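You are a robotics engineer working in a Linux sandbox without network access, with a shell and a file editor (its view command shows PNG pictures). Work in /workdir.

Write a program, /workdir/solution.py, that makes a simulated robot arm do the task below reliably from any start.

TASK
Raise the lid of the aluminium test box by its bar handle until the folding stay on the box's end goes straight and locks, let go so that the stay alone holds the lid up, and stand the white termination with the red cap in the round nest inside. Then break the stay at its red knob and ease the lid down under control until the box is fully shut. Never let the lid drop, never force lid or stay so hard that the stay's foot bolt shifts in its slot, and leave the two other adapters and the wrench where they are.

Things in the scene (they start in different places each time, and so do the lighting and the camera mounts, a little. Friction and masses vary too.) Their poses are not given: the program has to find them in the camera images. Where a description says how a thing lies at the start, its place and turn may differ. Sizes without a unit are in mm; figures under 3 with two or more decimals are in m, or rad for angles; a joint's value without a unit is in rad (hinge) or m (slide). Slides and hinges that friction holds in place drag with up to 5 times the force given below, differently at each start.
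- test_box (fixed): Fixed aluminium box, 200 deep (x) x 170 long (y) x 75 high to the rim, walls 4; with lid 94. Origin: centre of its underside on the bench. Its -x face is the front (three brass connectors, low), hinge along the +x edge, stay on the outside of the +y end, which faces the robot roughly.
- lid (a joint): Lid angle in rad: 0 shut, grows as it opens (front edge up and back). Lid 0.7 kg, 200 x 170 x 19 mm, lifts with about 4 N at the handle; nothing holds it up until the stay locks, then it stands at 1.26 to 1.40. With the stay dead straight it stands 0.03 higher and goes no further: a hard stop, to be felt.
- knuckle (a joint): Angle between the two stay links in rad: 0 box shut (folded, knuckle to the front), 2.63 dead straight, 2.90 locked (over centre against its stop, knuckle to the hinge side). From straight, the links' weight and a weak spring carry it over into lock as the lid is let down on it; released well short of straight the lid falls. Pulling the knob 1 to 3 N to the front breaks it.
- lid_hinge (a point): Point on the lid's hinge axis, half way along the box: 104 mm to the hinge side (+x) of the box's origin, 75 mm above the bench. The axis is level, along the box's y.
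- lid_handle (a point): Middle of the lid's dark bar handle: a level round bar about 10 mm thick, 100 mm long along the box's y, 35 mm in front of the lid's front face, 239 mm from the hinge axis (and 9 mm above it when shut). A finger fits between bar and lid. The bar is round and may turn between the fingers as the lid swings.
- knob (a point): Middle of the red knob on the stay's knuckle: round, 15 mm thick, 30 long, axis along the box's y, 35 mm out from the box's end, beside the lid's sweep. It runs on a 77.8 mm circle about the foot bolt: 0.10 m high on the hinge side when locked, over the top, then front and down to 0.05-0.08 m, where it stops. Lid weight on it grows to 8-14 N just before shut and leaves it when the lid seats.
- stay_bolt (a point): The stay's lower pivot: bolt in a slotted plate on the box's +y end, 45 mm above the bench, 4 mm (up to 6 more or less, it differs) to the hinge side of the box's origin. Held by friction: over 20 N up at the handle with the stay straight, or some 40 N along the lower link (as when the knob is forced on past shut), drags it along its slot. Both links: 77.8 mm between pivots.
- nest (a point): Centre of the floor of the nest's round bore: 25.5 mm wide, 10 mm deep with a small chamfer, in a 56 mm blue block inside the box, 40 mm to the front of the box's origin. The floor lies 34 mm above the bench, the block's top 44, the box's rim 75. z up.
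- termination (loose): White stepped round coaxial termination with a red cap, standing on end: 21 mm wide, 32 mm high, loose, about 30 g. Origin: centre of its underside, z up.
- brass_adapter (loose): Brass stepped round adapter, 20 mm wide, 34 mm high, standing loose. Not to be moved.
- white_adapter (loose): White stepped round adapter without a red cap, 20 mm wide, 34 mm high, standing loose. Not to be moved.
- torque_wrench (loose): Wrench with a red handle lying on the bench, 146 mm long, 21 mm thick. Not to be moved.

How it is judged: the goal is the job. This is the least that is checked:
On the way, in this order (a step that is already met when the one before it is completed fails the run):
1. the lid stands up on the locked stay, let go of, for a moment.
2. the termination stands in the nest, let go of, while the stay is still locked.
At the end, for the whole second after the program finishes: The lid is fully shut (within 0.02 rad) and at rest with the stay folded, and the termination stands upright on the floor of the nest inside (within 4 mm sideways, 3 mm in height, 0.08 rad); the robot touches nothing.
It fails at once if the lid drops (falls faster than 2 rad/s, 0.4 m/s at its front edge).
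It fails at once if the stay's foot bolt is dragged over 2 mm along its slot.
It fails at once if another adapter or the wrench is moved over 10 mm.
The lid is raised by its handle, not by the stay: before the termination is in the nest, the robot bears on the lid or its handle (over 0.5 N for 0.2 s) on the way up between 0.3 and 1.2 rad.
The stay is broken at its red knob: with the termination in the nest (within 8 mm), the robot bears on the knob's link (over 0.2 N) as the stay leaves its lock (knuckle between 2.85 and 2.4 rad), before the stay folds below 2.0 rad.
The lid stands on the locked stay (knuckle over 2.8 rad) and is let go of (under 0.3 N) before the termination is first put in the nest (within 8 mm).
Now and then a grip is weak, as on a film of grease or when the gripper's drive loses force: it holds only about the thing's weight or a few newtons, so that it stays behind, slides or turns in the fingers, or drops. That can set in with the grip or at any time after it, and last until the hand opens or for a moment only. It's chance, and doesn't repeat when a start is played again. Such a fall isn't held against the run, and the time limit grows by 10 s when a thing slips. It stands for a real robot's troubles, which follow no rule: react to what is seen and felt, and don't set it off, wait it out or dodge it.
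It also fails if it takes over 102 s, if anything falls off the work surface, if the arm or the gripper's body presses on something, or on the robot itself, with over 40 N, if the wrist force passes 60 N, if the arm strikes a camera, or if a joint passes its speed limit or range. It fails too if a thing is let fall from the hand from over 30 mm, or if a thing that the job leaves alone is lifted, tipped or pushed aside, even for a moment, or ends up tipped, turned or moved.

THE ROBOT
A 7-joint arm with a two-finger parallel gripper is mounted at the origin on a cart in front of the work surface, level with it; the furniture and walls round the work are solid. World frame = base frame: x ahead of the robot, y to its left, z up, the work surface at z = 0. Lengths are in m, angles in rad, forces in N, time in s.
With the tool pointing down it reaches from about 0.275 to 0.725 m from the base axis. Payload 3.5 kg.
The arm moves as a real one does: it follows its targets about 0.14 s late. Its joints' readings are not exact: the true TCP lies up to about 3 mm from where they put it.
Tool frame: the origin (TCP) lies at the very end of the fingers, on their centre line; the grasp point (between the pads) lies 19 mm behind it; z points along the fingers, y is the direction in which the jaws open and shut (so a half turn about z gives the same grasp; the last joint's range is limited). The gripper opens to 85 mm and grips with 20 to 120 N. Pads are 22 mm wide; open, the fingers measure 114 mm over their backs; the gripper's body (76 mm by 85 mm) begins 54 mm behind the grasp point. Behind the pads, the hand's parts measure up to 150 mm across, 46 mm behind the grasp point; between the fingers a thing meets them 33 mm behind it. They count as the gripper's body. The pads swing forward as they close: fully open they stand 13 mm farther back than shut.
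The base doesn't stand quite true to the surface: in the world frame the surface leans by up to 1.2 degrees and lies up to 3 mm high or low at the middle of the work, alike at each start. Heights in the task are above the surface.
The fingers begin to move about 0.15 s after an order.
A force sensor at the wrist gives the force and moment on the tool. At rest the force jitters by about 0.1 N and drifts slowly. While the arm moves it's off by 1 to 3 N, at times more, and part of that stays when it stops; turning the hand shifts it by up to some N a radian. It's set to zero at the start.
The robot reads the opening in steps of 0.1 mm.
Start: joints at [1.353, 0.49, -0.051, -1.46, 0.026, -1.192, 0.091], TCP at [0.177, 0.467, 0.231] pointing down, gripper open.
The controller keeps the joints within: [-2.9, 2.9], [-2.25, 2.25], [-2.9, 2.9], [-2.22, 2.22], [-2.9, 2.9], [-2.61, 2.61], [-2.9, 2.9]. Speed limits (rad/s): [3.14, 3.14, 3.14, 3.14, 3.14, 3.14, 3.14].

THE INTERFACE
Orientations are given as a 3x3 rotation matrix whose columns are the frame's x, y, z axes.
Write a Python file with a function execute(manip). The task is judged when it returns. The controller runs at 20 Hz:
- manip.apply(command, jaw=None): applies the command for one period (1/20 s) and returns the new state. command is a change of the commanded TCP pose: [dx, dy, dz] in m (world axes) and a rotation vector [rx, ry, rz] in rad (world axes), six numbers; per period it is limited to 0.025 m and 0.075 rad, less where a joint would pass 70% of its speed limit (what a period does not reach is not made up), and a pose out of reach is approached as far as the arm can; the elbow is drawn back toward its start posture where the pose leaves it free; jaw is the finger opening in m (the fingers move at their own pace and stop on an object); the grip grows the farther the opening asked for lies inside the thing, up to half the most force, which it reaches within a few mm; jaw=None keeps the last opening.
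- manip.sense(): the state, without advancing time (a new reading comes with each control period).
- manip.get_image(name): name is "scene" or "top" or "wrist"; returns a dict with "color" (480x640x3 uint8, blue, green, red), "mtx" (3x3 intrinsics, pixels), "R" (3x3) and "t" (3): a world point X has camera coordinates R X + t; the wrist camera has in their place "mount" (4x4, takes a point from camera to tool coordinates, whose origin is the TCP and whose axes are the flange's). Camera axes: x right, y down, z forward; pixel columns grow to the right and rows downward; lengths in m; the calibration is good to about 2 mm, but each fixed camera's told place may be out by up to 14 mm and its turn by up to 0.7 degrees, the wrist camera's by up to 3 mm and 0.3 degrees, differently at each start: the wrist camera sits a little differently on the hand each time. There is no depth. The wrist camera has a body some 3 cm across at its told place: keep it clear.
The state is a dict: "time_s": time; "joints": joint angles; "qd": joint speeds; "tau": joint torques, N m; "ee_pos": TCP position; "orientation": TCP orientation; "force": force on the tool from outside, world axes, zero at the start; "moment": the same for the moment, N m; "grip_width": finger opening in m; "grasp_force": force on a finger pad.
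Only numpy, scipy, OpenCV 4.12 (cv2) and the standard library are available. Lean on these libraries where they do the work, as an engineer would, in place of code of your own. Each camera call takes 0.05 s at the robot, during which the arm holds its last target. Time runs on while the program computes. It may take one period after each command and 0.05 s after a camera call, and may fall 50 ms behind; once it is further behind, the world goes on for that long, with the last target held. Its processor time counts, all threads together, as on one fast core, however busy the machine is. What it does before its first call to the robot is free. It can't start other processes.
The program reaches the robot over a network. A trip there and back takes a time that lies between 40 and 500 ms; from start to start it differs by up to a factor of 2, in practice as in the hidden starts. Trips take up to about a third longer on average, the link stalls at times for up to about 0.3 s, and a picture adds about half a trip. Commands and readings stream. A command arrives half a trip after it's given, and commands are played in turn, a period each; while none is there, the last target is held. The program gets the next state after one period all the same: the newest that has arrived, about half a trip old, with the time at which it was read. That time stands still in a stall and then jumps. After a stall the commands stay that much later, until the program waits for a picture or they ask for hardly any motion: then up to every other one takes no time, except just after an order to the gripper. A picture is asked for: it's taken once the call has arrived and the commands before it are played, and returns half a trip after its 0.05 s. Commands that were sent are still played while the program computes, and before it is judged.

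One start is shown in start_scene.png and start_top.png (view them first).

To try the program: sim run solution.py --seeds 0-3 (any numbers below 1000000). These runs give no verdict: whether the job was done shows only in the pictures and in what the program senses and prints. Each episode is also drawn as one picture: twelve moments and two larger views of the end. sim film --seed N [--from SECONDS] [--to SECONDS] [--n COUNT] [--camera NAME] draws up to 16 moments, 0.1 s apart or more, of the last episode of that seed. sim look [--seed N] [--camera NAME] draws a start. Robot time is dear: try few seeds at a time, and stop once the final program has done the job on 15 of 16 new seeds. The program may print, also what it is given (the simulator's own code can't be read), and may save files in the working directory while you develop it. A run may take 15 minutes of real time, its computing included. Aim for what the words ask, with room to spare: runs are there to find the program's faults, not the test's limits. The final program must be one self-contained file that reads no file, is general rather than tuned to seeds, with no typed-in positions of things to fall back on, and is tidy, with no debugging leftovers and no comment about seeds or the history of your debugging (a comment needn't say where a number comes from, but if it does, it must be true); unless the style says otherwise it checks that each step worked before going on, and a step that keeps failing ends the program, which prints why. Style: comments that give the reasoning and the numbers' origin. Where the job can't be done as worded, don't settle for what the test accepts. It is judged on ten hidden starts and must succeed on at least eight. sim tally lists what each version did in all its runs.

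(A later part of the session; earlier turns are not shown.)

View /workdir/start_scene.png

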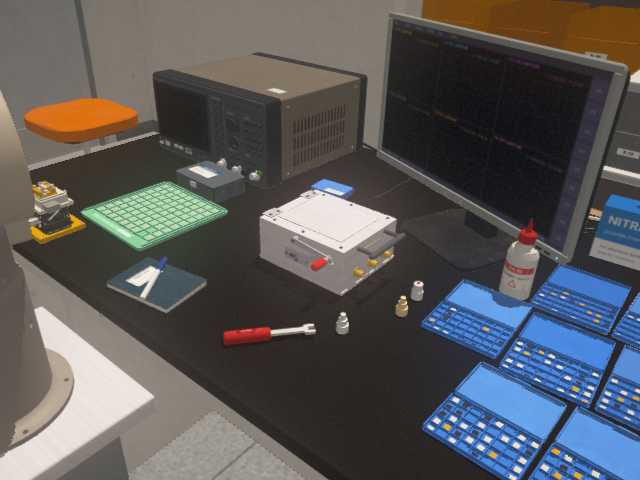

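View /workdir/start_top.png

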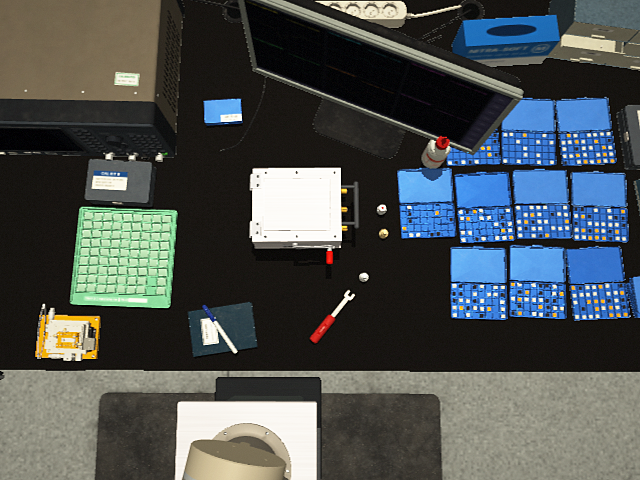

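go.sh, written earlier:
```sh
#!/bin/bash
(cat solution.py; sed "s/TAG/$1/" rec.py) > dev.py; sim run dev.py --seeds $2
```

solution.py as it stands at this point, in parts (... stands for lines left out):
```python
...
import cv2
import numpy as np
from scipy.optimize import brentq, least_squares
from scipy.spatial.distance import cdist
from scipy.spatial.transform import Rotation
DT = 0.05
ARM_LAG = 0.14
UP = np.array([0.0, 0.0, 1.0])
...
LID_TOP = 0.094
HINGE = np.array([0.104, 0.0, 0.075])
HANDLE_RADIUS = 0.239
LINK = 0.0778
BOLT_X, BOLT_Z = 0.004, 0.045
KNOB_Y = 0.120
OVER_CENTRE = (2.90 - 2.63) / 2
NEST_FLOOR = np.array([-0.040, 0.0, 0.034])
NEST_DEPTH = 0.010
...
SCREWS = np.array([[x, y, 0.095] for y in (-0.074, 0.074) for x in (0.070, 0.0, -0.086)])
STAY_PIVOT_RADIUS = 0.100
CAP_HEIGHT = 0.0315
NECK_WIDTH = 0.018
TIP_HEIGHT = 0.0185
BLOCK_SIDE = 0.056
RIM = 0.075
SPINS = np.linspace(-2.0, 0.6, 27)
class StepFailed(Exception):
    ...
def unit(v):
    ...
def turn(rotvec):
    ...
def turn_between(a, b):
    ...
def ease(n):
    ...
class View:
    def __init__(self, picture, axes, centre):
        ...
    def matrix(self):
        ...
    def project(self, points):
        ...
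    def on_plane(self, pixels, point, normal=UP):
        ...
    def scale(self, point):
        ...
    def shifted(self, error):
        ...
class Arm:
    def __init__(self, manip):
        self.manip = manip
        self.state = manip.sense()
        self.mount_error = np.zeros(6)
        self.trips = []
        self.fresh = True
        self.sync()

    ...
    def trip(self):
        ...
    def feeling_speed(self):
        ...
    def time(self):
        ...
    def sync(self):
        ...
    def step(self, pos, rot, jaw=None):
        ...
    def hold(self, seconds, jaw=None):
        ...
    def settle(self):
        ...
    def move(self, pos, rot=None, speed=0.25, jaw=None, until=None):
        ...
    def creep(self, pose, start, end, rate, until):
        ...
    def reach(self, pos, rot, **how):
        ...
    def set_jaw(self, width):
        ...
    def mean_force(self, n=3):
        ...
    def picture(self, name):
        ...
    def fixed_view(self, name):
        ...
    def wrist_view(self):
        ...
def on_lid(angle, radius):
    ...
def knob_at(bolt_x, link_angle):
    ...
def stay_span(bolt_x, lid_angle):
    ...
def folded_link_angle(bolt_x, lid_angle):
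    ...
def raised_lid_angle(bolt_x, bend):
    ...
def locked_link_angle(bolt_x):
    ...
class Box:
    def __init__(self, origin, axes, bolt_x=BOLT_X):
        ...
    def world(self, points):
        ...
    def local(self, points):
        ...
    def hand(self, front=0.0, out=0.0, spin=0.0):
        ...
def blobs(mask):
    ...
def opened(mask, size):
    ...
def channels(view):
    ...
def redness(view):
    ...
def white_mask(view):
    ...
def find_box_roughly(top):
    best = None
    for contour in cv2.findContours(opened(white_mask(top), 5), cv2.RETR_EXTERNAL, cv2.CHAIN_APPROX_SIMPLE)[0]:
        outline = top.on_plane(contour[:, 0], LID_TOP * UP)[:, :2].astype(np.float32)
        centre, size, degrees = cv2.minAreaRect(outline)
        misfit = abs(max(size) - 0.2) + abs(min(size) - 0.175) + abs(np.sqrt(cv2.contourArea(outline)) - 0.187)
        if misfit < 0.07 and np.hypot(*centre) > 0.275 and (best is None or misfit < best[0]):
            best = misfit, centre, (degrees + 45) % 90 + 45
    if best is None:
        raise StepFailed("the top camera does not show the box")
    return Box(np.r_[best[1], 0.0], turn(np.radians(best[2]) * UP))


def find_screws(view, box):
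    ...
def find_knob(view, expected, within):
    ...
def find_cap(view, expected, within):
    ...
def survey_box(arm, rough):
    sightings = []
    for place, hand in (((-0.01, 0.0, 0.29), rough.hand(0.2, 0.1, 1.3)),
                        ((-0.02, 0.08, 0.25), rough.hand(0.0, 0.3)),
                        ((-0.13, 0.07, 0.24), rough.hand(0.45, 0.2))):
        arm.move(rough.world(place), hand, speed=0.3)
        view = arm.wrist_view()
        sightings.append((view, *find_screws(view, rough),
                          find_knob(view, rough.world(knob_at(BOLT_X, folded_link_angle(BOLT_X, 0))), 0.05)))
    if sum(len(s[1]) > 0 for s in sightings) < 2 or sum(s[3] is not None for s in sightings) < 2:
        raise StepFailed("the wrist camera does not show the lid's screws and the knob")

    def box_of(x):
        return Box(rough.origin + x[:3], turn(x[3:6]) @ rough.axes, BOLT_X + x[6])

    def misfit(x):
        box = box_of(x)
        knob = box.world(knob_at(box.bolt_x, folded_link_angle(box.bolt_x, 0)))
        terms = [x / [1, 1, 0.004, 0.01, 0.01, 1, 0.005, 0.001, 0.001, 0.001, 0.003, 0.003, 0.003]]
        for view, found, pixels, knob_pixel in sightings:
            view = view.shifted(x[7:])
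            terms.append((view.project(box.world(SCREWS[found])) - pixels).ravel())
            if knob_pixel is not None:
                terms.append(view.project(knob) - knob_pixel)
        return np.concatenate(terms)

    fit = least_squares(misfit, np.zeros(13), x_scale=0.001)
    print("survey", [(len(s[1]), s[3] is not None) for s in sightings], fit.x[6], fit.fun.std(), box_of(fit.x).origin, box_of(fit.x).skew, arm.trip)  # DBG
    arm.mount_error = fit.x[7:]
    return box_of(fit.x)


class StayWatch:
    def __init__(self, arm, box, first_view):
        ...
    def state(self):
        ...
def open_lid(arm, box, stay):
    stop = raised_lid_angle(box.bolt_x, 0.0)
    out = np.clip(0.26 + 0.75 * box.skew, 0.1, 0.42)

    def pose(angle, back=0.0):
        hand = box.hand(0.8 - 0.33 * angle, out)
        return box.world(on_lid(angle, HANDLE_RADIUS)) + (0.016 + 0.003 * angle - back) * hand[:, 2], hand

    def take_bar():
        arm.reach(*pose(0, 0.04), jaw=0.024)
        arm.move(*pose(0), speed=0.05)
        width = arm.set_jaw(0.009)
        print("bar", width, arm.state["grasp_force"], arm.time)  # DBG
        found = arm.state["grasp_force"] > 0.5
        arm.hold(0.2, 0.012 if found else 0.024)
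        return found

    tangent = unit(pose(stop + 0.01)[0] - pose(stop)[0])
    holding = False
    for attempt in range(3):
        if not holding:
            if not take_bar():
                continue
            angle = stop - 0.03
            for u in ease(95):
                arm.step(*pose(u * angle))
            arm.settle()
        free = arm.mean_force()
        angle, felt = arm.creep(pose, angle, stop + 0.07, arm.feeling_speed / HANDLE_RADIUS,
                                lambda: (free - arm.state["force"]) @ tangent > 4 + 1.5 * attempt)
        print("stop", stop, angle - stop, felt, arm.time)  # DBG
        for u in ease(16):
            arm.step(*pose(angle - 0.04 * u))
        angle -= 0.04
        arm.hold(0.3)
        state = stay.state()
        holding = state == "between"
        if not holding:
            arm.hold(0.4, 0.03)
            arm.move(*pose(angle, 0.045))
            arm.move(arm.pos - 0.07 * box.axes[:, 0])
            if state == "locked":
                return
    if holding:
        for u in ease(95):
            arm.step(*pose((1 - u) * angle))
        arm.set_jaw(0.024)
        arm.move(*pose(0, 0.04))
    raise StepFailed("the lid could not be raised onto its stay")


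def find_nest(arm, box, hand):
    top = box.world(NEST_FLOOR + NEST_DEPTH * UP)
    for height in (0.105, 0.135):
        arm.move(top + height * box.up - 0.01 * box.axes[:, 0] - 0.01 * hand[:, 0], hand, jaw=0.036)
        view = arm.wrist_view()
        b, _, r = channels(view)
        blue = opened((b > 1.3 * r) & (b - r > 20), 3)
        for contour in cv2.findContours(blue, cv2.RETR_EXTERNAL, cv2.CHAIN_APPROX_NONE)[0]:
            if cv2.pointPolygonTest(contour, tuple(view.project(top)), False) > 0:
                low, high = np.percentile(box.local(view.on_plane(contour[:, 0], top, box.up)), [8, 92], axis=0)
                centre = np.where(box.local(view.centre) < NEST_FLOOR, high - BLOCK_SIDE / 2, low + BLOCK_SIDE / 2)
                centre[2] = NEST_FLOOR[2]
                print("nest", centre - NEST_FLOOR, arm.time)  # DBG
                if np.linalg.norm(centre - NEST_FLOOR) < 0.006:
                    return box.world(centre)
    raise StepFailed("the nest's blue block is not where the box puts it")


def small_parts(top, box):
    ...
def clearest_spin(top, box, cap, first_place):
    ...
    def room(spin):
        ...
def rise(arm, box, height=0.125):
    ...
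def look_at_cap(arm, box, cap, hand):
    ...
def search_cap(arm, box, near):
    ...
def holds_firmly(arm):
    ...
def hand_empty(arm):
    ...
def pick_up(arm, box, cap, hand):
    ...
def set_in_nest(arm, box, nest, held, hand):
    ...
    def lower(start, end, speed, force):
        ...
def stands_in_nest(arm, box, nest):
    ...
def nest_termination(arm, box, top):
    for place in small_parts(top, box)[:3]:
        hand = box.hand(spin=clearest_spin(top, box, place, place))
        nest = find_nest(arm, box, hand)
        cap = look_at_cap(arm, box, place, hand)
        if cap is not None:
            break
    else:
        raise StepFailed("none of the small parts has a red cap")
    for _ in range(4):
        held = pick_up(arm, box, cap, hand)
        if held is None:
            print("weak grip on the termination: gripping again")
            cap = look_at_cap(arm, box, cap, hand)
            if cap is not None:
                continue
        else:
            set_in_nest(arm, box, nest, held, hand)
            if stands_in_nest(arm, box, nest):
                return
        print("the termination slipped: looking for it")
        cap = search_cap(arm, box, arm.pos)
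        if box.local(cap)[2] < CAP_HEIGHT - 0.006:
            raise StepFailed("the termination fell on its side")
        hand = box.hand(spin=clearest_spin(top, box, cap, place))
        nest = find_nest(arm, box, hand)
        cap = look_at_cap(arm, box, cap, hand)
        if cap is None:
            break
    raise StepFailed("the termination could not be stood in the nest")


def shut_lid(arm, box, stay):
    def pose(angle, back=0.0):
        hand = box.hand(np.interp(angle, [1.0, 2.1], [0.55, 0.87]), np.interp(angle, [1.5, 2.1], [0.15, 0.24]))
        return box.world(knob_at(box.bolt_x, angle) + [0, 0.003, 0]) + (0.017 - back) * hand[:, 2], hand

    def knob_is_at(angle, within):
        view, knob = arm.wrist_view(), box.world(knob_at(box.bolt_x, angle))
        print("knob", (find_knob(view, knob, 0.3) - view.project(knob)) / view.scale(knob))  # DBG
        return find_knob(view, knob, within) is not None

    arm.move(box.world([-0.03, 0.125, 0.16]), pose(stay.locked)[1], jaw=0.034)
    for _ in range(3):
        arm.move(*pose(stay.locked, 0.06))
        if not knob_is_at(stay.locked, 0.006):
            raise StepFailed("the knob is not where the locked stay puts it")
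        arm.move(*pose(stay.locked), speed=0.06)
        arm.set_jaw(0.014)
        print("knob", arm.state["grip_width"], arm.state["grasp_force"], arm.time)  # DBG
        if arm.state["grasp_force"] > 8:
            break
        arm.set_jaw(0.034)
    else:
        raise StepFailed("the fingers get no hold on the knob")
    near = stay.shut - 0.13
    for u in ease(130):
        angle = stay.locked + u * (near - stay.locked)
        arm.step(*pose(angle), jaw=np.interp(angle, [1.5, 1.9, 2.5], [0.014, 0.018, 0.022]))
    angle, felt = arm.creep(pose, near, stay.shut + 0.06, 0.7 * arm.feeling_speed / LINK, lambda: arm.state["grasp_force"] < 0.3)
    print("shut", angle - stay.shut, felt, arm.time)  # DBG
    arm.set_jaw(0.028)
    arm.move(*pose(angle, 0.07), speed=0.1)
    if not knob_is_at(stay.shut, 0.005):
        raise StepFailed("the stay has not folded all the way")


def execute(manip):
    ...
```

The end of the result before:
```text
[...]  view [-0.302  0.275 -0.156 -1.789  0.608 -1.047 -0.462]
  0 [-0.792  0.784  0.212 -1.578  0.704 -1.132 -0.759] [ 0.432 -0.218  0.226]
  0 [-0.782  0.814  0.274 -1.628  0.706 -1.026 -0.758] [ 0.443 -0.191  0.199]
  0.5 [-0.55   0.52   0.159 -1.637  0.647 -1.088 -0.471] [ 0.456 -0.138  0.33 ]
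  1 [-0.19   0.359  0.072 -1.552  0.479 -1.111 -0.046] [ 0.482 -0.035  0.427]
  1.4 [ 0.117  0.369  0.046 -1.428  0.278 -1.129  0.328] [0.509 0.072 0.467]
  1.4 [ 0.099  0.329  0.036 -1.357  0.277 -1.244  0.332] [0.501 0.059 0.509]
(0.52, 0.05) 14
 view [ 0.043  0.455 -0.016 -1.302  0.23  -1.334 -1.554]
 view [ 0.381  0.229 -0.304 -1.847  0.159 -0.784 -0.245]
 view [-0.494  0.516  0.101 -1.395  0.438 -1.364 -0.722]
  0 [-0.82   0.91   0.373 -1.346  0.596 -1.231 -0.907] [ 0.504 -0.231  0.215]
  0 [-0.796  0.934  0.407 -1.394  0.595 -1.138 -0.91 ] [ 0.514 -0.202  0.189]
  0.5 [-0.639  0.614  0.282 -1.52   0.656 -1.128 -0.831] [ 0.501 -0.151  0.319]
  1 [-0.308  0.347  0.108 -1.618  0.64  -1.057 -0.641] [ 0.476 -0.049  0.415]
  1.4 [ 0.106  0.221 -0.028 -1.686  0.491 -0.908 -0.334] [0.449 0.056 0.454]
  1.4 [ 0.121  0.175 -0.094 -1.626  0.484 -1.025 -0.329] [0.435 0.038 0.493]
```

```bash
cd /workdir; cat > solution.py <<'E'
"""Raise the test box's lid onto its stay, stand the termination in the nest, shut the lid.

1. The top camera finds the box roughly.  Three wrist pictures of the lid's screws and the knob
   then give its pose, the place of the stay's foot bolt and the error of the camera's mount.
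2. The fingers carry the bar handle round the hinge until the stay's hard stop is felt and let
   the lid down on the stay.  They let go once the scene camera shows the stay locked.
3. The termination is picked up by its neck and lowered until the nest's floor is felt.
4. The fingers pull the knob out of lock and lead it round the foot bolt, bearing the lid's
   weight, until that weight leaves them.

Units are m, rad, N and s.
"""
import itertools

import cv2
import numpy as np
from scipy.optimize import brentq, least_squares
from scipy.spatial.transform import Rotation

UP = np.array([0.0, 0.0, 1.0])

# The robot.
DT = 0.05               # control period
ARM_LAG = 0.14          # the arm follows its targets this late
SENSOR_TO_TCP = 0.222   # measured: moment over force with a side load on the fingers

# The box in its own frame, from the task's description.
HALF_SIZE = np.array([0.100, 0.085, 0.0])
RIM, LID_TOP = 0.075, 0.094
HINGE = np.array([0.104, 0.0, RIM])
HANDLE_RADIUS = 0.239
LINK = 0.0778
BOLT_X, BOLT_Z = 0.004, 0.045       # x is nominal: the survey finds its true value
KNOB_Y = 0.085 + 0.035
OVER_CENTRE = (2.90 - 2.63) / 2     # each link's angle off the straight line when locked
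NEST_FLOOR = np.array([-0.040, 0.0, 0.034])
NEST_DEPTH = 0.010
BLOCK_SIDE = 0.056

# Shapes that the description leaves out, measured in wrist pictures.
SCREWS = np.array([[x, y, 0.095] for y in (-0.074, 0.074) for x in (0.070, 0.0, -0.086)])
STAY_PIVOT_RADIUS = 0.100           # hinge to the stay's upper pivot
CAP_HEIGHT, CAP_RADIUS = 0.0315, 0.003
NECK_WIDTH = 0.017                  # the termination's upper step, from 16 to 30 mm high

# Gripping the termination.
TIP_HEIGHT = 0.0185                 # fingertips just above its shoulder, well above the bore's rim
PICK_OPENING = 0.036                # 9 mm to each side of the neck, yet slim among the neighbours
SPINS = np.linspace(-2.0, 0.6, 27)  # turns of the hand that keep its camera off the raised lid


class StepFailed(Exception):
    """A step did not work, and trying again has not helped or cannot help."""


def unit(vector):
    return vector / np.linalg.norm(vector)


def turn(rotvec):
    return Rotation.from_rotvec(rotvec).as_matrix()


def turn_between(start, end):
    return Rotation.from_matrix(end @ start.T).as_rotvec()


def never():
    return False


# ---------------------------------------------------------------- cameras and arm

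class View:
    """A picture, with the axes and the centre in the world of the camera that took it."""

    def __init__(self, color, mtx, axes, centre):
        self.color, self.mtx, self.axes, self.centre = color, mtx, axes, centre
        self.matrix = mtx @ axes.T @ np.c_[np.eye(3), -centre]

    def project(self, points):
        h = (points - self.centre) @ self.axes @ self.mtx.T
        return h[..., :2] / h[..., 2:]

    def on_plane(self, pixels, point, normal=UP):
        """Where the pixels' rays meet the plane through `point`."""
        pixels = np.insert(np.asarray(pixels, float), 2, 1.0, axis=-1)
        rays = pixels @ np.linalg.inv(self.mtx).T @ self.axes.T
        return self.centre + rays * ((point - self.centre) @ normal / (rays @ normal))[..., None]

    def scale(self, point):
        """Pixels per metre at a point."""
        return self.mtx[0, 0] / ((point - self.centre) @ self.axes[:, 2])

    def corrected(self, error):
        """This view with the camera shifted by error[:3] and turned by error[3:], in its own axes."""
        return View(self.color, self.mtx, self.axes @ turn(error[3:]), self.centre + self.axes @ error[:3])


class Arm:
    """Absolute, smooth moves on top of the incremental, delayed interface."""

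    def __init__(self, manip):
        self.manip = manip
        self.state = manip.sense()
        self.camera_error = {name: np.zeros(6) for name in ("top", "scene", "wrist")}
        self.trips = []
        self.fresh = True   # False while the link stalls
        self.adopt_reading()

    @property
    def time(self):
        return self.state["time_s"]

    @property
    def pad_force(self):
        return self.state["grasp_force"]

    @property
    def delay(self):
        """Time from a command to the reading that shows its effect."""
        return float(np.clip(np.median(self.trips), 0.04, 0.7)) + ARM_LAG

    @property
    def feeling_speed(self):
        """A speed at which the arm runs at most 2 mm past a contact before it is known."""
        return min(0.002 / self.delay, 0.006)

    def adopt_reading(self):
        """Count moves from the measured pose, which takes out the arm's sag.  For use at rest."""
        self.pos, self.rot = np.array(self.state["ee_pos"]), np.array(self.state["orientation"])

    def step(self, pos, rot, jaw=None):
        before = self.time
        self.state = self.manip.apply(np.r_[pos - self.pos, turn_between(self.rot, rot)], jaw)
        self.pos, self.rot, self.fresh = pos, rot, self.time > before

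    def hold(self, seconds, until=never):
        end = self.time + seconds
        while self.time < end and not until():
            self.step(self.pos, self.rot)

    def settle(self):
        self.hold(self.delay)
        self.hold(1.0, until=lambda: np.abs(self.state["qd"]).max() < 0.04)

    def follow(self, pose, start, end, seconds, until=never):
        """Run pose(s) from start to end, easing in and out.  True if `until` cut it short."""
        for u in np.linspace(0, 1, int(np.ceil(seconds / DT)) + 1)[1:]:
            self.step(*pose(start + (end - start) * u * u * (3 - 2 * u)))
            if until():
                return True
        return False

    def move(self, pos, rot=None, speed=0.25, until=never):
        """Straight move.  True if `until` cut it short."""
        start, start_rot = self.pos, self.rot
        swing = np.zeros(3) if rot is None else turn_between(start_rot, rot)
        length, angle = np.linalg.norm(pos - start), np.linalg.norm(swing)
        # The easing peaks at 1.5 times its mean speed, so 0.8 rad/s stays under the controller's
        # 1.5 rad/s.  Its acceleration, 6 * length / seconds^2, is held to 1.2 m/s^2 and 3 rad/s^2.
        seconds = max(length / speed, angle / 0.8, np.sqrt(6 * length / 1.2), np.sqrt(6 * angle / 3), 0.15)
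        return self.follow(lambda s: (start + s * (pos - start), turn(s * swing) @ start_rot),
                           0, 1, seconds, until)

    def move_exactly(self, pos, rot):
        self.move(pos, rot)
        self.settle()
        self.adopt_reading()
        self.move(pos, rot)

    def creep(self, pose, start, end, rate, until):
        """Run pose(s) at a steady rate until something is felt.  Returns s and whether it was.

        It waits while the link stalls, so that no blind commands pile up.
        """
        s = start
        while s < end and not until():
            s += self.fresh * rate * DT
            self.step(*pose(s))
        self.hold(self.delay, until)
        return s, until()

    def order_jaw(self, width):
        self.step(self.pos, self.rot, width)

    def set_jaw(self, width):
        """Order an opening and wait until the readings show the fingers at rest."""
        self.order_jaw(width)
        self.hold(self.delay + 0.15)
        for _ in range(15):
            before = self.state["grip_width"]
            self.hold(0.09)
            if abs(self.state["grip_width"] - before) < 0.00025:
                break

    def load_gauge(self):
        """A function giving (force, moment) from now on: the sensor's own zero wanders by some N."""
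        samples = []
        for _ in range(3):
            self.step(self.pos, self.rot)
            samples.append([self.state["force"], self.state["moment"]])
        zero = np.mean(samples, axis=0)
        return lambda: np.array([self.state["force"], self.state["moment"]]) - zero

    def look(self, name="wrist"):
        if name == "wrist":
            for _ in range(8):  # three times the arm's lag: at rest, reading and picture agree
                self.step(self.pos, self.rot)
        before = self.time
        picture = self.manip.get_image(name)
        self.state = self.manip.sense()
        self.trips.append((self.time - before - 0.05) / 1.5)  # a picture takes 0.05 s and 1.5 trips
        if name == "wrist":
            self.adopt_reading()
            axes, centre = self.rot @ picture["mount"][:3, :3], self.pos + self.rot @ picture["mount"][:3, 3]
        else:
            axes, centre = picture["R"].T, -picture["R"].T @ picture["t"]
        return View(picture["color"], picture["mtx"], axes, centre).corrected(self.camera_error[name])


# ---------------------------------------------------------------- the box and its stay

def on_lid(lid_angle, radius):
    """A point half way up the lid's thickness, `radius` from the hinge, in the box's frame."""
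    return HINGE + turn([0, lid_angle, 0]) @ [-radius, 0, (LID_TOP - RIM) / 2]


class Box:
    """The box's pose and the geometry of its stay.

    A "link angle" is the lower link's direction: 0 toward the hinge side, pi toward the front.
    """

    def __init__(self, origin, axes, bolt_x=BOLT_X):
        self.origin, self.axes, self.up = origin, axes, axes[:, 2]
        self.bolt = np.array([bolt_x, KNOB_Y, BOLT_Z])
        # The two equal links and the line between their end pivots form an isosceles triangle.
        length, direction = self.span(0.0)
        self.link_shut = direction + np.arccos(length / (2 * LINK))

    def world(self, points):
        return np.asarray(points) @ self.axes.T + self.origin

    def local(self, points):
        return (points - self.origin) @ self.axes

    def above(self, point, height):
        """The point at a height above the bench, straight over or under another."""
        return point + (height - self.local(point)[2]) * self.up

    def span(self, lid_angle):
        """Length and direction of the line from the foot bolt to the stay's upper pivot."""
        x, _, z = on_lid(lid_angle, STAY_PIVOT_RADIUS) - self.bolt
        return np.hypot(x, z), np.arctan2(z, x)

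    def raised_lid_angle(self, bend):
        """The lid's angle with each link `bend` off the straight line."""
        return brentq(lambda angle: self.span(angle)[0] - 2 * LINK * np.cos(bend), 0.8, 1.8)

    @property
    def link_locked(self):
        return self.span(self.raised_lid_angle(OVER_CENTRE))[1] - OVER_CENTRE

    def knob(self, link_angle):
        return self.world(self.bolt + LINK * np.array([np.cos(link_angle), 0, np.sin(link_angle)]))

    def hand(self, front=0.0, out=0.0, spin=0.0):
        """A tool orientation: pointing down, jaws along the box's x, camera away from the stay's end;
        then spun about the vertical, leant out over the stay's end and leant to the box's front."""
        down = np.array([[0.0, -1, 0], [-1, 0, 0], [0, 0, -1]])
        return self.axes @ turn([0, -front, 0]) @ turn([-out, 0, 0]) @ turn([0, 0, spin]) @ down


# ---------------------------------------------------------------- finding things in pictures

def blobs(mask):
    """Centres, areas and bounding sizes of a mask's connected parts."""
    _, _, stats, centres = cv2.connectedComponentsWithStats(mask.astype(np.uint8))
    return centres[1:], stats[1:, 4], stats[1:, 2:4]


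def morph(image, operation, size):
    return cv2.morphologyEx(image.astype(np.uint8), operation, np.ones((size, size), np.uint8))


def outlines(mask):
    return [c[:, 0] for c in cv2.findContours(mask, cv2.RETR_EXTERNAL, cv2.CHAIN_APPROX_NONE)[0]]


def channels(view):
    return cv2.split(view.color.astype(np.int16))


def redness(view):
    """High for red, shaded or washed out to pink; low for brass, whose green and blue differ."""
    b, g, r = channels(view)
    return r - np.maximum(g, b) - np.abs(g - b)


def nearest(view, pixels, expected, within):
    """The pixel nearest to where a point should show, or None if none is within that many metres."""
    gaps = np.linalg.norm(pixels - view.project(expected), axis=1) / view.scale(expected)
    return pixels[gaps.argmin()] if gaps.min(initial=np.inf) < within else None


def find_knob(view, expected, within):
    centres, area, _ = blobs(redness(view) > 40)
    share = area / (0.015 * 0.030 * view.scale(expected) ** 2)  # the wrench's handle is far larger
    return nearest(view, centres[(share > 0.55) & (share < 1.7)], expected, within)


def find_cap(view, expected, within):
    centres, area, size = blobs(redness(view) > 22)
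    radius = CAP_RADIUS * view.scale(expected)
    share = area / (np.pi * radius ** 2)
    return nearest(view, centres[(share > 0.5) & (share < 2) & (size.max(1) < 3.3 * radius)], expected, within)


def find_box_roughly(top):
    """The box is the bright, colourless patch of the lid's size that is not the robot's own cart."""
    hsv = cv2.cvtColor(top.color, cv2.COLOR_BGR2HSV)
    patches = []
    for pixels in outlines(morph((hsv[..., 1] < 55) & (hsv[..., 2] > 105), cv2.MORPH_OPEN, 5)):
        outline = top.on_plane(pixels, LID_TOP * UP)[:, :2].astype(np.float32)
        centre, size, degrees = cv2.minAreaRect(outline)
        misfit = (abs(max(size) - 0.200) + abs(min(size) - 0.170)
                  + abs(np.sqrt(cv2.contourArea(outline)) - np.sqrt(0.200 * 0.170)))
        if misfit < 0.08 and np.hypot(*centre) > 0.275:
            patches.append((misfit, centre, degrees))
    if not patches:
        raise StepFailed("the top camera does not show the box")
    _, centre, degrees = min(patches)
    # Of the rectangle's four turns, take the one in which the +y end faces the robot.
    return Box(np.r_[centre, 0.0], turn(np.radians((degrees + 45) % 90 + 45) * UP))


def find_screws(view, box):
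    """Indices into SCREWS and their pixels; empty unless at least four fit the pattern."""
    grey = cv2.cvtColor(view.color, cv2.COLOR_BGR2GRAY)
    ground = morph(grey, cv2.MORPH_CLOSE, 15)  # comparing with the surroundings works in shadow too
    centres, area, size = blobs(morph((grey < 0.8 * ground) & (ground > 80), cv2.MORPH_OPEN, 3))
    centres = centres[(area > 20) & (area < 160) & (area > 0.5 * size.max(1) ** 2)]
    # Points of the lid's plane as complex numbers: any two matches fix a shift, turn and scale.
    spots = box.local(view.on_plane(centres, box.world(SCREWS[0])))[:, :2] @ [1, 1j]
    pattern = SCREWS[:, :2] @ [1, 1j]
    best = 0.0, np.zeros(0, int), np.zeros((0, 2))
    # The top camera's errors put the rough box up to 30 mm out; allow nearly twice that.
    for (i, a), (j, b) in itertools.combinations(np.argwhere(np.abs(pattern[:, None] - spots) < 0.055), 2):
        twist = (spots[b] - spots[a]) / (pattern[j] - pattern[i]) if i != j else 0
        if abs(abs(twist) - 1) < 0.05 and abs(np.angle(twist)) < 0.15:
            gaps = np.abs((spots[a] + twist * (pattern - pattern[i]))[:, None] - spots)
            found = np.flatnonzero(gaps.min(1) < 0.003)
            score = np.sum(0.006 - gaps.min(1)[found])
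            if len(found) >= 4 and score > best[0]:
                best = score, found, centres[gaps.argmin(1)[found]]
    return best[1:]


def survey_box(arm, rough):
    """Fit the box's pose, its foot bolt and the wrist camera's mount to three wrist pictures."""
    sightings = []
    # Differently turned views tell the mount's error from the box's place; the oblique last one
    # shows the knob's height, which tells where the bolt sits in its slot.
    for place, hand in (((-0.01, 0.00, 0.29), rough.hand(0.2, 0.1, 1.3)),
                        ((-0.02, 0.08, 0.25), rough.hand(0.0, 0.3)),
                        ((-0.13, 0.07, 0.24), rough.hand(0.45, 0.2))):
        arm.move(rough.world(place), hand, speed=0.3)
        view = arm.look()
        # In the first view the hand covers part of the knob, which would bias its centre.
        knob = find_knob(view, rough.knob(rough.link_shut), 0.055) if sightings else None
        sightings.append((view, *find_screws(view, rough), knob))
    if sum(len(s[1]) > 0 for s in sightings) < 2 or all(s[3] is None for s in sightings):
        raise StepFailed("the wrist camera does not show the lid's screws and the knob")

    # Unknowns, with their expected spreads: box shift, box turn, bolt, mount shift, mount turn.
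    spread = np.r_[1, 1, 0.004, 0.015, 0.015, 1, 0.005, [0.001] * 3, [0.003] * 3]

    def box_of(x):
        return Box(rough.origin + x[:3], turn(x[3:6]) @ rough.axes, BOLT_X + x[6])

    def misfit(x):
        box, terms = box_of(x), [x / spread]
        for told, found, pixels, knob_pixel in sightings:
            true = told.corrected(x[7:])
            terms.append((true.project(box.world(SCREWS[found])) - pixels).ravel())
            if knob_pixel is not None:
                terms.append(true.project(box.knob(box.link_shut)) - knob_pixel)
        return np.concatenate(terms)

    fit = least_squares(misfit, np.zeros(len(spread)), x_scale=0.001)
    print("survey", [(len(s[1]), s[3] is not None) for s in sightings], fit.x[6:7], fit.fun.std().round(2), box_of(fit.x).origin, box_of(fit.x).axes[0, 0].round(2), round(arm.delay, 2))  # DBG
    if fit.fun.std() > 2.0:  # pixels; a sound fit leaves about 0.5
        raise StepFailed("the wrist pictures disagree about where the box is")
    arm.camera_error["wrist"] = fit.x[7:]
    return box_of(fit.x)


def register(arm, name, view, box):
    """Shift a fixed camera so that it sees the shut box's knob where the survey has found it."""
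    knob = box.knob(box.link_shut)
    pixel = find_knob(view, knob, 0.05)
    if pixel is None:
        raise StepFailed(f"the {name} camera does not show the knob")
    arm.camera_error[name][:3] = (knob - view.on_plane(pixel, knob, view.axes[:, 2])) @ view.axes
    return view.corrected(arm.camera_error[name])


# ---------------------------------------------------------------- raising the lid

def open_lid(arm, box):
    stop = box.raised_lid_angle(0.0)
    # The hand also leans toward the robot, the more the farther away the box lies and the more its
    # front is turned away, to keep the wrist within reach and off the things behind the box.
    out = np.clip(0.26 - 0.75 * box.axes[0, 0] + (np.linalg.norm(box.origin) - 0.58), 0.1, 0.48)

    def pose(angle, back=0.0):
        # Leaning to the front puts one finger under the bar.  The lean eases as the lid rises, so
        # that the bar turns less between the pads.  The fingertips stay short of the lid's face.
        hand = box.hand(0.8 - 0.33 * angle, out)
        return box.world(on_lid(angle, HANDLE_RADIUS)) + (0.016 + 0.003 * angle - back) * hand[:, 2], hand

    tangent = unit(pose(stop + 0.01)[0] - pose(stop)[0])

    def lock(angle):
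        """Pull the stay straight and let the lid down on it.  Returns the angle and whether it locked."""
        for pull in (4.0, 6.0):  # with the overrun, about half the 20 N that would drag the bolt
            arm.settle()
            load = arm.load_gauge()
            angle, felt = arm.creep(pose, angle, stop + 0.08, arm.feeling_speed / HANDLE_RADIUS,
                                    lambda: -load()[0] @ tangent > pull)
            print("stop", np.r_[stop, angle - stop], felt, arm.time)  # DBG
            # Locked lies 0.03 below the stop; the rest takes the strain out of the arm.
            arm.follow(pose, angle, angle - 0.04, 0.8)
            angle -= 0.04
            arm.hold(0.3)
            # Bent the wrong way, the stay would have its knob some 20 mm farther forward.
            if find_knob(arm.look("scene"), box.knob(box.link_locked), 0.006) is not None:
                return angle, True
            if not felt:
                break
        return angle, False

    for _ in range(3):
        arm.order_jaw(0.024)  # any wider and the upper finger would not fit between bar and lid
        arm.move_exactly(*pose(0.0, 0.04))
        arm.move(*pose(0.0), speed=0.05)
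        arm.set_jaw(0.012)    # 2 mm of play: the bar can turn, and the arm does not fight the hinge
        angle, locked = 0.06, False
        arm.follow(pose, 0.0, angle, 0.7)
        arm.hold(arm.delay)
        print("bar", round(arm.pad_force, 2))  # DBG
        if arm.pad_force > 0.3:  # the lid's weight lies on a pad
            arm.follow(pose, angle, stop - 0.03, 4.8)  # 7 mm short of the surveyed stop
            angle, locked = lock(stop - 0.03)
        if not locked:
            print("the lid does not stand on its stay: lowering it to start again")
            weight = arm.load_gauge()
            if arm.follow(pose, angle, 0.0, 1 + 4 * angle, until=lambda: weight()[0] @ tangent > 8):
                arm.move(np.array(arm.state["ee_pos"]))
                raise StepFailed("the stay does not look locked, yet the lid will not go down")
            angle = 0.0
        arm.set_jaw(0.026)
        arm.move(*pose(angle, 0.045))
        if locked:
            arm.move(arm.pos - 0.07 * box.axes[:, 0])  # clear of the lid before going down
            return
    raise StepFailed("the lid could not be raised onto its stay")


# ---------------------------------------------------------------- the termination

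def small_parts(top, box):
    """Tops of the small bright things standing on the bench near the box, reddest first."""
    b, _, r = channels(top)
    centres, _, size = blobs(morph(r > 100, cv2.MORPH_CLOSE, 3))
    size = size / top.scale(box.origin)
    centres = centres[(size.min(1) > 0.013) & (size.max(1) < 0.04)]
    u, v = np.round(centres).astype(int).T
    red = cv2.blur(np.maximum(redness(top), 0).astype(np.float32), (9, 9))[v, u]
    in_blue_tray = cv2.blur((b - r).astype(np.float32), (21, 21))[v, u] > 25
    tops = top.on_plane(centres, box.world(0.02 * UP), box.up) + (CAP_HEIGHT - 0.02) * box.up
    fits = ~in_blue_tray & (np.linalg.norm(tops, axis=1) < 0.76) & (np.linalg.norm(tops - box.origin, axis=1) < 0.45)
    return tops[fits][np.argsort(-red[fits])]


def clearest_spin(top, box, cap, first_place):
    """The turn of the hand that leaves the fingers most room round the termination.

    Whatever is brighter than the bench in the first top picture counts as an obstacle, except the
    termination itself at `first_place`, and the box, whose walls are known better from the survey.
    """
    v, u = np.nonzero(top.color.max(2) > 90)
    pixels = np.c_[u, v]
    pixels = pixels[np.linalg.norm(pixels - top.project(cap), axis=1) < 0.08 * top.scale(cap)]
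    things = top.on_plane(pixels, box.world(0.02 * UP), box.up)
    things = things[(np.linalg.norm((things - first_place)[:, :2], axis=1) > 0.02)
                    & np.any(np.abs(box.local(things))[:, :2] > HALF_SIZE[:2] + 0.015, axis=1)]
    square = np.array([p for s in np.linspace(-1, 1, 41) for p in ((s, 1, 0), (s, -1, 0), (1, s, 0), (-1, s, 0))])
    walls = box.world(square * HALF_SIZE)
    if box.local(cap)[2] < 0.06:  # the fingertips will be below the block's top
        things = np.vstack([things, box.world(NEST_FLOOR + square * BLOCK_SIDE / 2)])

    def room(spin):
        # Half footprints of the open fingers, and of the hand up to the rim's height.  15 mm is plenty.
        axes = box.hand(spin=spin)[:2, :2]
        return min(np.max(np.abs((points - cap)[:, :2] @ axes) - half, axis=1).min(initial=0.015)
                   for points, half in ((things, (0.011, 0.033)), (walls, (0.020, 0.055))))

    best = max(SPINS, key=lambda spin: room(spin) - 0.002 * abs(spin))
    print("spin", np.r_[best, room(best)])  # DBG
    if room(best) < -0.003:  # more than the top picture's blur
        raise StepFailed("there is no room for the fingers round the termination")
    return best


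def find_nest(arm, box, hand):
    """The nest's floor, sighted with the hand turned as it will carry, so that camera errors cancel."""
    top = box.world(NEST_FLOOR + NEST_DEPTH * UP)
    for height in (0.105, 0.135):
        arm.move(top + height * box.up - 0.01 * box.axes[:, 0] - 0.01 * hand[:, 0], hand)
        view = arm.look()
        b, _, r = channels(view)
        for pixels in outlines(morph((b > 1.25 * r) & (b - r > 18), cv2.MORPH_OPEN, 3)):
            if len(pixels) < 2 * BLOCK_SIDE * view.scale(top):
                continue
            low, high = np.percentile(box.local(view.on_plane(pixels, top, box.up)), [8, 92], axis=0)
            # The block's flanks show on the camera's side; on the other the outline is its top's edge.
            centre = np.where(box.local(view.centre) < NEST_FLOOR, high - BLOCK_SIDE / 2, low + BLOCK_SIDE / 2)
            centre[2] = NEST_FLOOR[2]
            print("nest", centre - NEST_FLOOR, arm.time)  # DBG
            if np.linalg.norm(centre - NEST_FLOOR) < 0.006:
                return box.world(centre)
    raise StepFailed("the nest's blue block is not where the box puts it")


def rise(arm, box, height):
    if box.local(arm.pos)[2] < height:
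        arm.move(box.above(arm.pos, height))


def sight_cap(arm, box, rough, hand):
    """The red cap's place, or None.  Seen from straight above, an error in its height does no harm."""
    rise(arm, box, 0.12)
    place = box.local(rough - hand @ arm.mount[:3, 3])
    # The hand keeps to the front of the nest, off the raised lid, and 45 mm above the rim.
    arm.move(box.world([min(place[0], NEST_FLOOR[0]), place[1], 0.12]), hand)
    view = arm.look()
    pixel = find_cap(view, rough, 0.025)
    return None if pixel is None else view.on_plane(pixel, rough, box.up)


def search_cap(arm, box):
    """Triangulate the cap of a termination that has left the fingers near where they are now."""
    rise(arm, box, 0.125)
    x, y, _ = box.local(arm.pos)
    sightings = []
    for dx, dy in ((0.03, 0.02), (-0.05, 0.08), (-0.05, 0.0), (0.03, 0.10)):
        arm.move(box.world([min(x + dx, NEST_FLOOR[0]), y + dy, 0.17]), box.hand())
        view = arm.look()
        centres, area, size = blobs(redness(view) > 22)
        centres = centres[(area > 12) & (size.max(1) < 18)]  # from here the cap is about 10 pixels wide
        for other, spots in sightings:
            for pixel, spot in itertools.product(centres, spots):
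                point = cv2.triangulatePoints(view.matrix, other.matrix, pixel, spot)[:, 0]
                point = point[:3] / point[3]
                if np.linalg.norm(view.project(point) - pixel) < 2 and 0 < box.local(point)[2] < 0.085:
                    return point
        sightings.append((view, centres))
    return None


def hand_empty(arm):
    return arm.state["grip_width"] < NECK_WIDTH - 0.003


def grip_weak(arm):
    return arm.pad_force < 20 or hand_empty(arm)  # a sound grip reads 60 N


def touch_down(arm, box, goal):
    """Lower the held termination by feel, from 14 mm above where it should stand (TCP at `goal`).

    Returns how far above the goal it stopped, and the side on which it touched (a level vector).
    """
    up, hand = box.up, arm.rot
    arm.move(goal + 0.014 * up)
    arm.hold(arm.delay + 0.1)
    load = arm.load_gauge()
    trim = np.zeros(3)

    def pose(depth):
        # Joint friction pulls the descending arm about 1 mm aside, half the bore's play: steer back.
        error = goal - arm.state["ee_pos"]
        trim[:] = np.clip(trim + (error - error @ up * up) * arm.fresh * 0.5 * DT / arm.delay, -0.002, 0.002)
        return goal + trim - depth * up, hand

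    # Downward the arm is stiff, 10 N/mm or more, so the last millimetres are slower still.
    depth, felt = arm.creep(pose, -0.014, -0.002, arm.feeling_speed, lambda: load()[0] @ up > 3 or hand_empty(arm))
    if not felt:
        arm.creep(pose, depth, 0.004, arm.feeling_speed / 4, lambda: load()[0] @ up > 1.5 or hand_empty(arm))
    height = (arm.state["ee_pos"] - goal) @ up
    force, moment = load()
    # About the termination's underside, the moment is that of an upward force at the touching edge.
    side = np.cross(up, moment + (SENSOR_TO_TCP + TIP_HEIGHT) * np.cross(up, force))
    print("down", arm.state["ee_pos"] - goal, trim, force, side / max(force[2], 1), arm.time)  # DBG
    # Take the load off: let go of under load, the termination would jump.
    arm.step(goal + trim + (height + 0.0004) * up, hand)
    arm.hold(arm.delay + 0.1)
    return height, side


def pick_up(arm, box, cap, hand):
    """Lift the termination above the rim.  Returns its cap in the tool frame, or None if not held."""
    grip = cap - (CAP_HEIGHT - TIP_HEIGHT) * box.up
    arm.move(box.above(grip, 0.1), hand)
    arm.move_exactly(grip + 0.025 * box.up, hand)
    arm.move(grip, speed=0.04)
    arm.hold(arm.delay + 0.2)
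    held = (cap - arm.state["ee_pos"]) @ arm.state["orientation"]
    arm.set_jaw(NECK_WIDTH / 2)
    print("grip", arm.state["grip_width"], round(arm.pad_force), held, arm.time)  # DBG
    if not grip_weak(arm):
        if not arm.move(box.above(grip, RIM + TIP_HEIGHT + 0.014), until=lambda: grip_weak(arm)):
            return held
        if not hand_empty(arm) and not arm.move(grip + 0.02 * box.up, speed=0.08, until=lambda: hand_empty(arm)):
            touch_down(arm, box, grip)
    arm.set_jaw(PICK_OPENING)
    return None


def lower_into_nest(arm, box, nest, held, hand):
    """Carry the termination over and down to the nest's floor.  Returns early if it is lost."""
    cap_goal = nest + CAP_HEIGHT * box.up
    goal = cap_goal - hand @ held
    for point in (box.above(goal, box.local(arm.pos)[2]), goal + 0.022 * box.up):
        if arm.move(point, hand, until=lambda: hand_empty(arm)):
            return
    # The jaws have centred it and it may have slid down, but across the pads it sits as it was
    # picked: so the cap's ray, cut with that plane, says where it is now.
    view = arm.look()
    expected = arm.pos + arm.rot @ held
    pixel = find_cap(view, expected, 0.012)
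    if hand_empty(arm):
        return
    if pixel is not None:
        change = (view.on_plane(pixel, expected, arm.rot[:, 0]) - expected) @ arm.rot
        print("held", change)  # DBG
        goal = cap_goal - hand @ (held + np.clip(change, -0.003, 0.011))
    for _ in range(4):
        height, side = touch_down(arm, box, goal)
        if height < NEST_DEPTH / 2 or hand_empty(arm):
            return
        print("the termination has met the bore's rim: moving it over")
        goal = goal - 0.0018 * unit(side)  # a little less than the bore's play
    raise StepFailed("the termination does not go into the bore")


def stands_in_nest(arm, box, nest):
    """Seen obliquely, a cap that sits high or leans shows farther off than the bore's 2.25 mm of play."""
    rise(arm, box, 0.14)
    view = arm.look()  # DBG
    if find_cap(view, nest + CAP_HEIGHT * box.up, 0.02) is not None: print("placed", view.on_plane(find_cap(view, nest + CAP_HEIGHT * box.up, 0.02), nest + CAP_HEIGHT * box.up) - nest)  # DBG
    return find_cap(view, nest + CAP_HEIGHT * box.up, 0.003) is not None  # DBG
    return find_cap(arm.look(), nest + CAP_HEIGHT * box.up, 0.003) is not None


def find_again(arm, box):
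    """The cap of a termination that has slipped, if it stands where it can be picked up."""
    cap = search_cap(arm, box)
    if cap is None:
        raise StepFailed("the termination has slipped and its cap is not in sight: it may lie on its side")
    x, _, z = box.local(cap)
    print("found", box.local(cap))  # DBG
    # Upright on the bench or the box's floor the cap is 32 to 36 mm high, on the block or in it over 60.
    if z < 0.025 or 0.042 < z < 0.06:
        raise StepFailed("the termination has slipped and lies on its side")
    if x > NEST_FLOOR[0] + 0.02:
        raise StepFailed("the termination has slipped too far under the lid to be reached")
    return cap


def nest_termination(arm, box, top):
    def aim(rough, first_place):
        turned = box.hand(spin=clearest_spin(top, box, rough, first_place))
        return turned, find_nest(arm, box, turned), sight_cap(arm, box, rough, turned)

    arm.order_jaw(PICK_OPENING)
    for place in small_parts(top, box)[:3]:  # the cap is 3 pixels from the top: the wrist camera decides
        hand, nest, cap = aim(place, place)
        if cap is not None:
            break
    else:
        raise StepFailed("none of the small parts has a red cap")

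    for _ in range(4):
        held = pick_up(arm, box, cap, hand)
        if held is None:
            print("the grip on the termination is weak: taking it again")
            cap = sight_cap(arm, box, cap, hand)
        else:
            lower_into_nest(arm, box, nest, held, hand)
            arm.set_jaw(PICK_OPENING)
            if stands_in_nest(arm, box, nest):
                return
            cap = None
        if cap is None:
            print("the termination is not where it should be: looking for it")
            hand, nest, cap = aim(find_again(arm, box), place)
            if cap is None:
                break
    raise StepFailed("the termination could not be stood in the nest")


# ---------------------------------------------------------------- shutting the lid

def shut_lid(arm, box):
    locked, shut = box.link_locked, box.link_shut

    def pose(angle, back=0.0):
        # Leaning to the front keeps the camera out from under the lid and brings one finger below
        # the knob; leaning out, and holding the knob 3 mm outboard, clears the links and the handle.
        hand = box.hand(np.interp(angle, [1.0, 2.1], [0.55, 0.87]), np.interp(angle, [1.5, 2.1], [0.15, 0.24]))
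        return box.knob(angle) + 0.003 * box.axes[:, 1] + (0.017 - back) * hand[:, 2], hand

    def lead(angle):
        # A light pinch pulls the stay out of lock.  Past the top the lid presses the knob onto the
        # lower finger, and the jaws part a little: the knob can turn, and cannot be forced past shut.
        return *pose(angle), np.interp(angle, [1.5, 1.9, 2.5], [0.014, 0.018, 0.022])

    def knob_left_behind():
        return arm.state["grip_width"] < 0.0142 and arm.pad_force < 0.1

    def knob_seen_at(angle):
        return find_knob(arm.look(), box.knob(angle), 0.005) is not None

    arm.move(box.world([-0.03, KNOB_Y + 0.005, 0.16]), pose(locked)[1])  # out past the lid's end first
    near_shut = shut - 0.13  # the last 10 mm are done by feel
    for _ in range(3):
        arm.move(*pose(locked, 0.06))
        if not knob_seen_at(locked):
            raise StepFailed("the knob is not where the locked stay puts it")
        arm.move(*pose(locked), speed=0.06)
        arm.set_jaw(0.014)
        print("knob", arm.state["grip_width"], round(arm.pad_force), arm.time)  # DBG
        # A sound pinch reads 17 N.  In 6.5 s the lid turns at under half the 2 rad/s of a drop.
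        if arm.pad_force > 8 and not arm.follow(lead, locked, near_shut, 6.5, until=knob_left_behind):
            break
        print("the grip on the knob is weak: taking it again")
        arm.move(*pose(locked), speed=0.02)
        arm.set_jaw(0.034)
    else:
        raise StepFailed("the fingers get no hold on the knob")

    angle, seated = arm.creep(pose, near_shut, shut + 0.06, 0.7 * arm.feeling_speed / LINK,
                              lambda: arm.pad_force < 0.3)
    print("shut", round(angle - shut, 3), seated, arm.time)  # DBG
    if not seated:
        print("the lid's weight was not felt to leave the knob: checking by eye")
    arm.set_jaw(0.028)
    arm.move(*pose(angle, 0.07), speed=0.1)
    if not knob_seen_at(shut):
        raise StepFailed("the stay has not folded all the way")


def execute(manip):
    arm = Arm(manip)
    try:
        top, scene = arm.look("top"), arm.look("scene")
        box = survey_box(arm, find_box_roughly(top))
        top = register(arm, "top", top, box)
        register(arm, "scene", scene, box)
        open_lid(arm, box)
        nest_termination(arm, box, top)
        shut_lid(arm, box)
    except StepFailed as reason:
        print(f"stopped: {reason}")
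    else:
        print("done: the termination stands in the nest and the lid is shut")
E
python3 - <<'E'
s=open('/workdir/solution.py').read()
s=s.replace('''            axes, centre = self.rot @ picture["mount"][:3, :3], self.pos + self.rot @ picture["mount"][:3, 3]''','''            self.mount = picture["mount"]
            axes, centre = self.rot @ self.mount[:3, :3], self.pos + self.rot @ self.mount[:3, 3]''')
s=s.replace('''        self.trips = []
''','''        self.mount = None   # the wrist camera's, known from its first picture on
        self.trips = []     # the network's round trips, timed on the pictures
''')
open('/workdir/solution.py','w').write(s)
E
./go.sh d 6,10-12
```

```text
seed 6: ran (57.73 s)
  peaks (forces smoothed over 0.04 s; joint_speed as a share of its limit): {'wrist_N': 12.98, 'joint_speed': 0.47}
  printed:
    survey [(6, False), (6, True), (6, True)] [0.0054] 0.63 [0.5452 0.0347 0.0031] 0.05 0.3
    bar 2.66
    stop [1.3853 0.034 ] True 20.3583
    spin [0.    0.015]
    nest [-0.0009 -0.0003  0.    ] 25.3583
    grip 0.01827 59 [-0.0005 -0.0003 -0.0129] 30.8417
    held [ 0.      0.0019 -0.0042]
    down [ 0.0006 -0.      0.0004] [0.0002 0.     0.    ] [-0.2137 -0.2895  1.755 ] [-0.0134  0.047   0.    ] 38.4083
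    placed [0.0001 0.0001 0.0315]
    knob 0.014355 17 45.1167
    shut -0.0 True 54.1167
    done: the termination stands in the nest and the lid is shut
    /workdir/d/d_4209.pkl
seed 10: ran (35.85 s)
  peaks (forces smoothed over 0.04 s; joint_speed as a share of its limit): {'wrist_N': 14.33, 'joint_speed': 0.45}
  printed:
    survey [(6, False), (6, True), (6, True)] [0.] 0.43 [ 0.5448 -0.1336  0.0026] 0.14 0.33
    bar 2.59
    stop [1.3389 0.029 ] True 20.575
    spin [-0.8     0.0099]
    nest [0.0004 0.0003 0.    ] 25.9417
    spin [-0.7     0.0148]
    nest [0.0002 0.0007 0.    ] 28.9
    spin [0.6    0.0136]
    nest [-0.171  -0.0537  0.    ] 32.6833
    nest [-0.0011 -0.0006  0.    ] 32.6833
    stopped: none of the small parts has a red cap
    /workdir/d/d_9266.pkl
seed 11: ran (59.13 s, 0.06 s of it while the program computed)
  peaks (forces smoothed over 0.04 s; joint_speed as a share of its limit): {'wrist_N': 15.05, 'joint_speed': 0.48}
  printed:
    survey [(6, False), (6, True), (6, True)] [-0.004] 0.57 [0.5779 0.0318 0.0018] 0.19 0.32
    bar 2.76
    stop [1.3064 0.0265] True 20.0917
    spin [0.    0.015]
    nest [-0.0003 -0.0001  0.    ] 25.0667
    grip 0.018125 59 [-0.0004  0.0001 -0.0129] 30.7917
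    held [-0.      0.0006  0.0001]
    down [ 0.0001 -0.     -0.0008] [-0.0003 -0.0001  0.    ] [-0.6531  0.2559  2.8864] [ 0.0195 -0.0029  0.    ] 39.5583
    placed [0.0011 0.     0.0315]
    knob 0.014355 17 46.3083
    shut -0.0 True 55.3583
    done: the termination stands in the nest and the lid is shut
    /workdir/d/d_6123.pkl
seed 12: ran (54.73 s)
  peaks (forces smoothed over 0.04 s; joint_speed as a share of its limit): {'wrist_N': 13.15, 'joint_speed': 0.4}
  printed:
    survey [(6, False), (6, True), (6, True)] [-0.0022] 0.6 [0.6171 0.0154 0.0028] 0.13 0.24
    bar 2.64
    stop [1.3205 0.029 ] True 19.4083
    spin [0.    0.015]
    nest [-0.0006 -0.0003  0.    ] 24.0917
    grip 0.01798 59 [-0.0008 -0.0005 -0.0127] 29.4667
    held [ 0.      0.0017 -0.0024]
    down [ 0.     -0.      0.0017] [-0.0001 -0.      0.    ] [0.1587 0.3721 2.6898] [-0.0397  0.0043 -0.    ] 35.8417
    placed [-0.0011  0.0001  0.0315]
    knob 0.014355 17 42.1
    shut 0.01 True 51.2833
    done: the termination stands in the nest and the lid is shut
    /workdir/d/d_7053.pkl
seed 6 drawn, picture: /workdir/pics/film_16_6.png
seed 10 drawn, picture: /workdir/pics/film_16_10.png
seed 11 drawn, picture: /workdir/pics/film_16_11.png
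seed 12 drawn, picture: /workdir/pics/film_16_12.png
4 run
```

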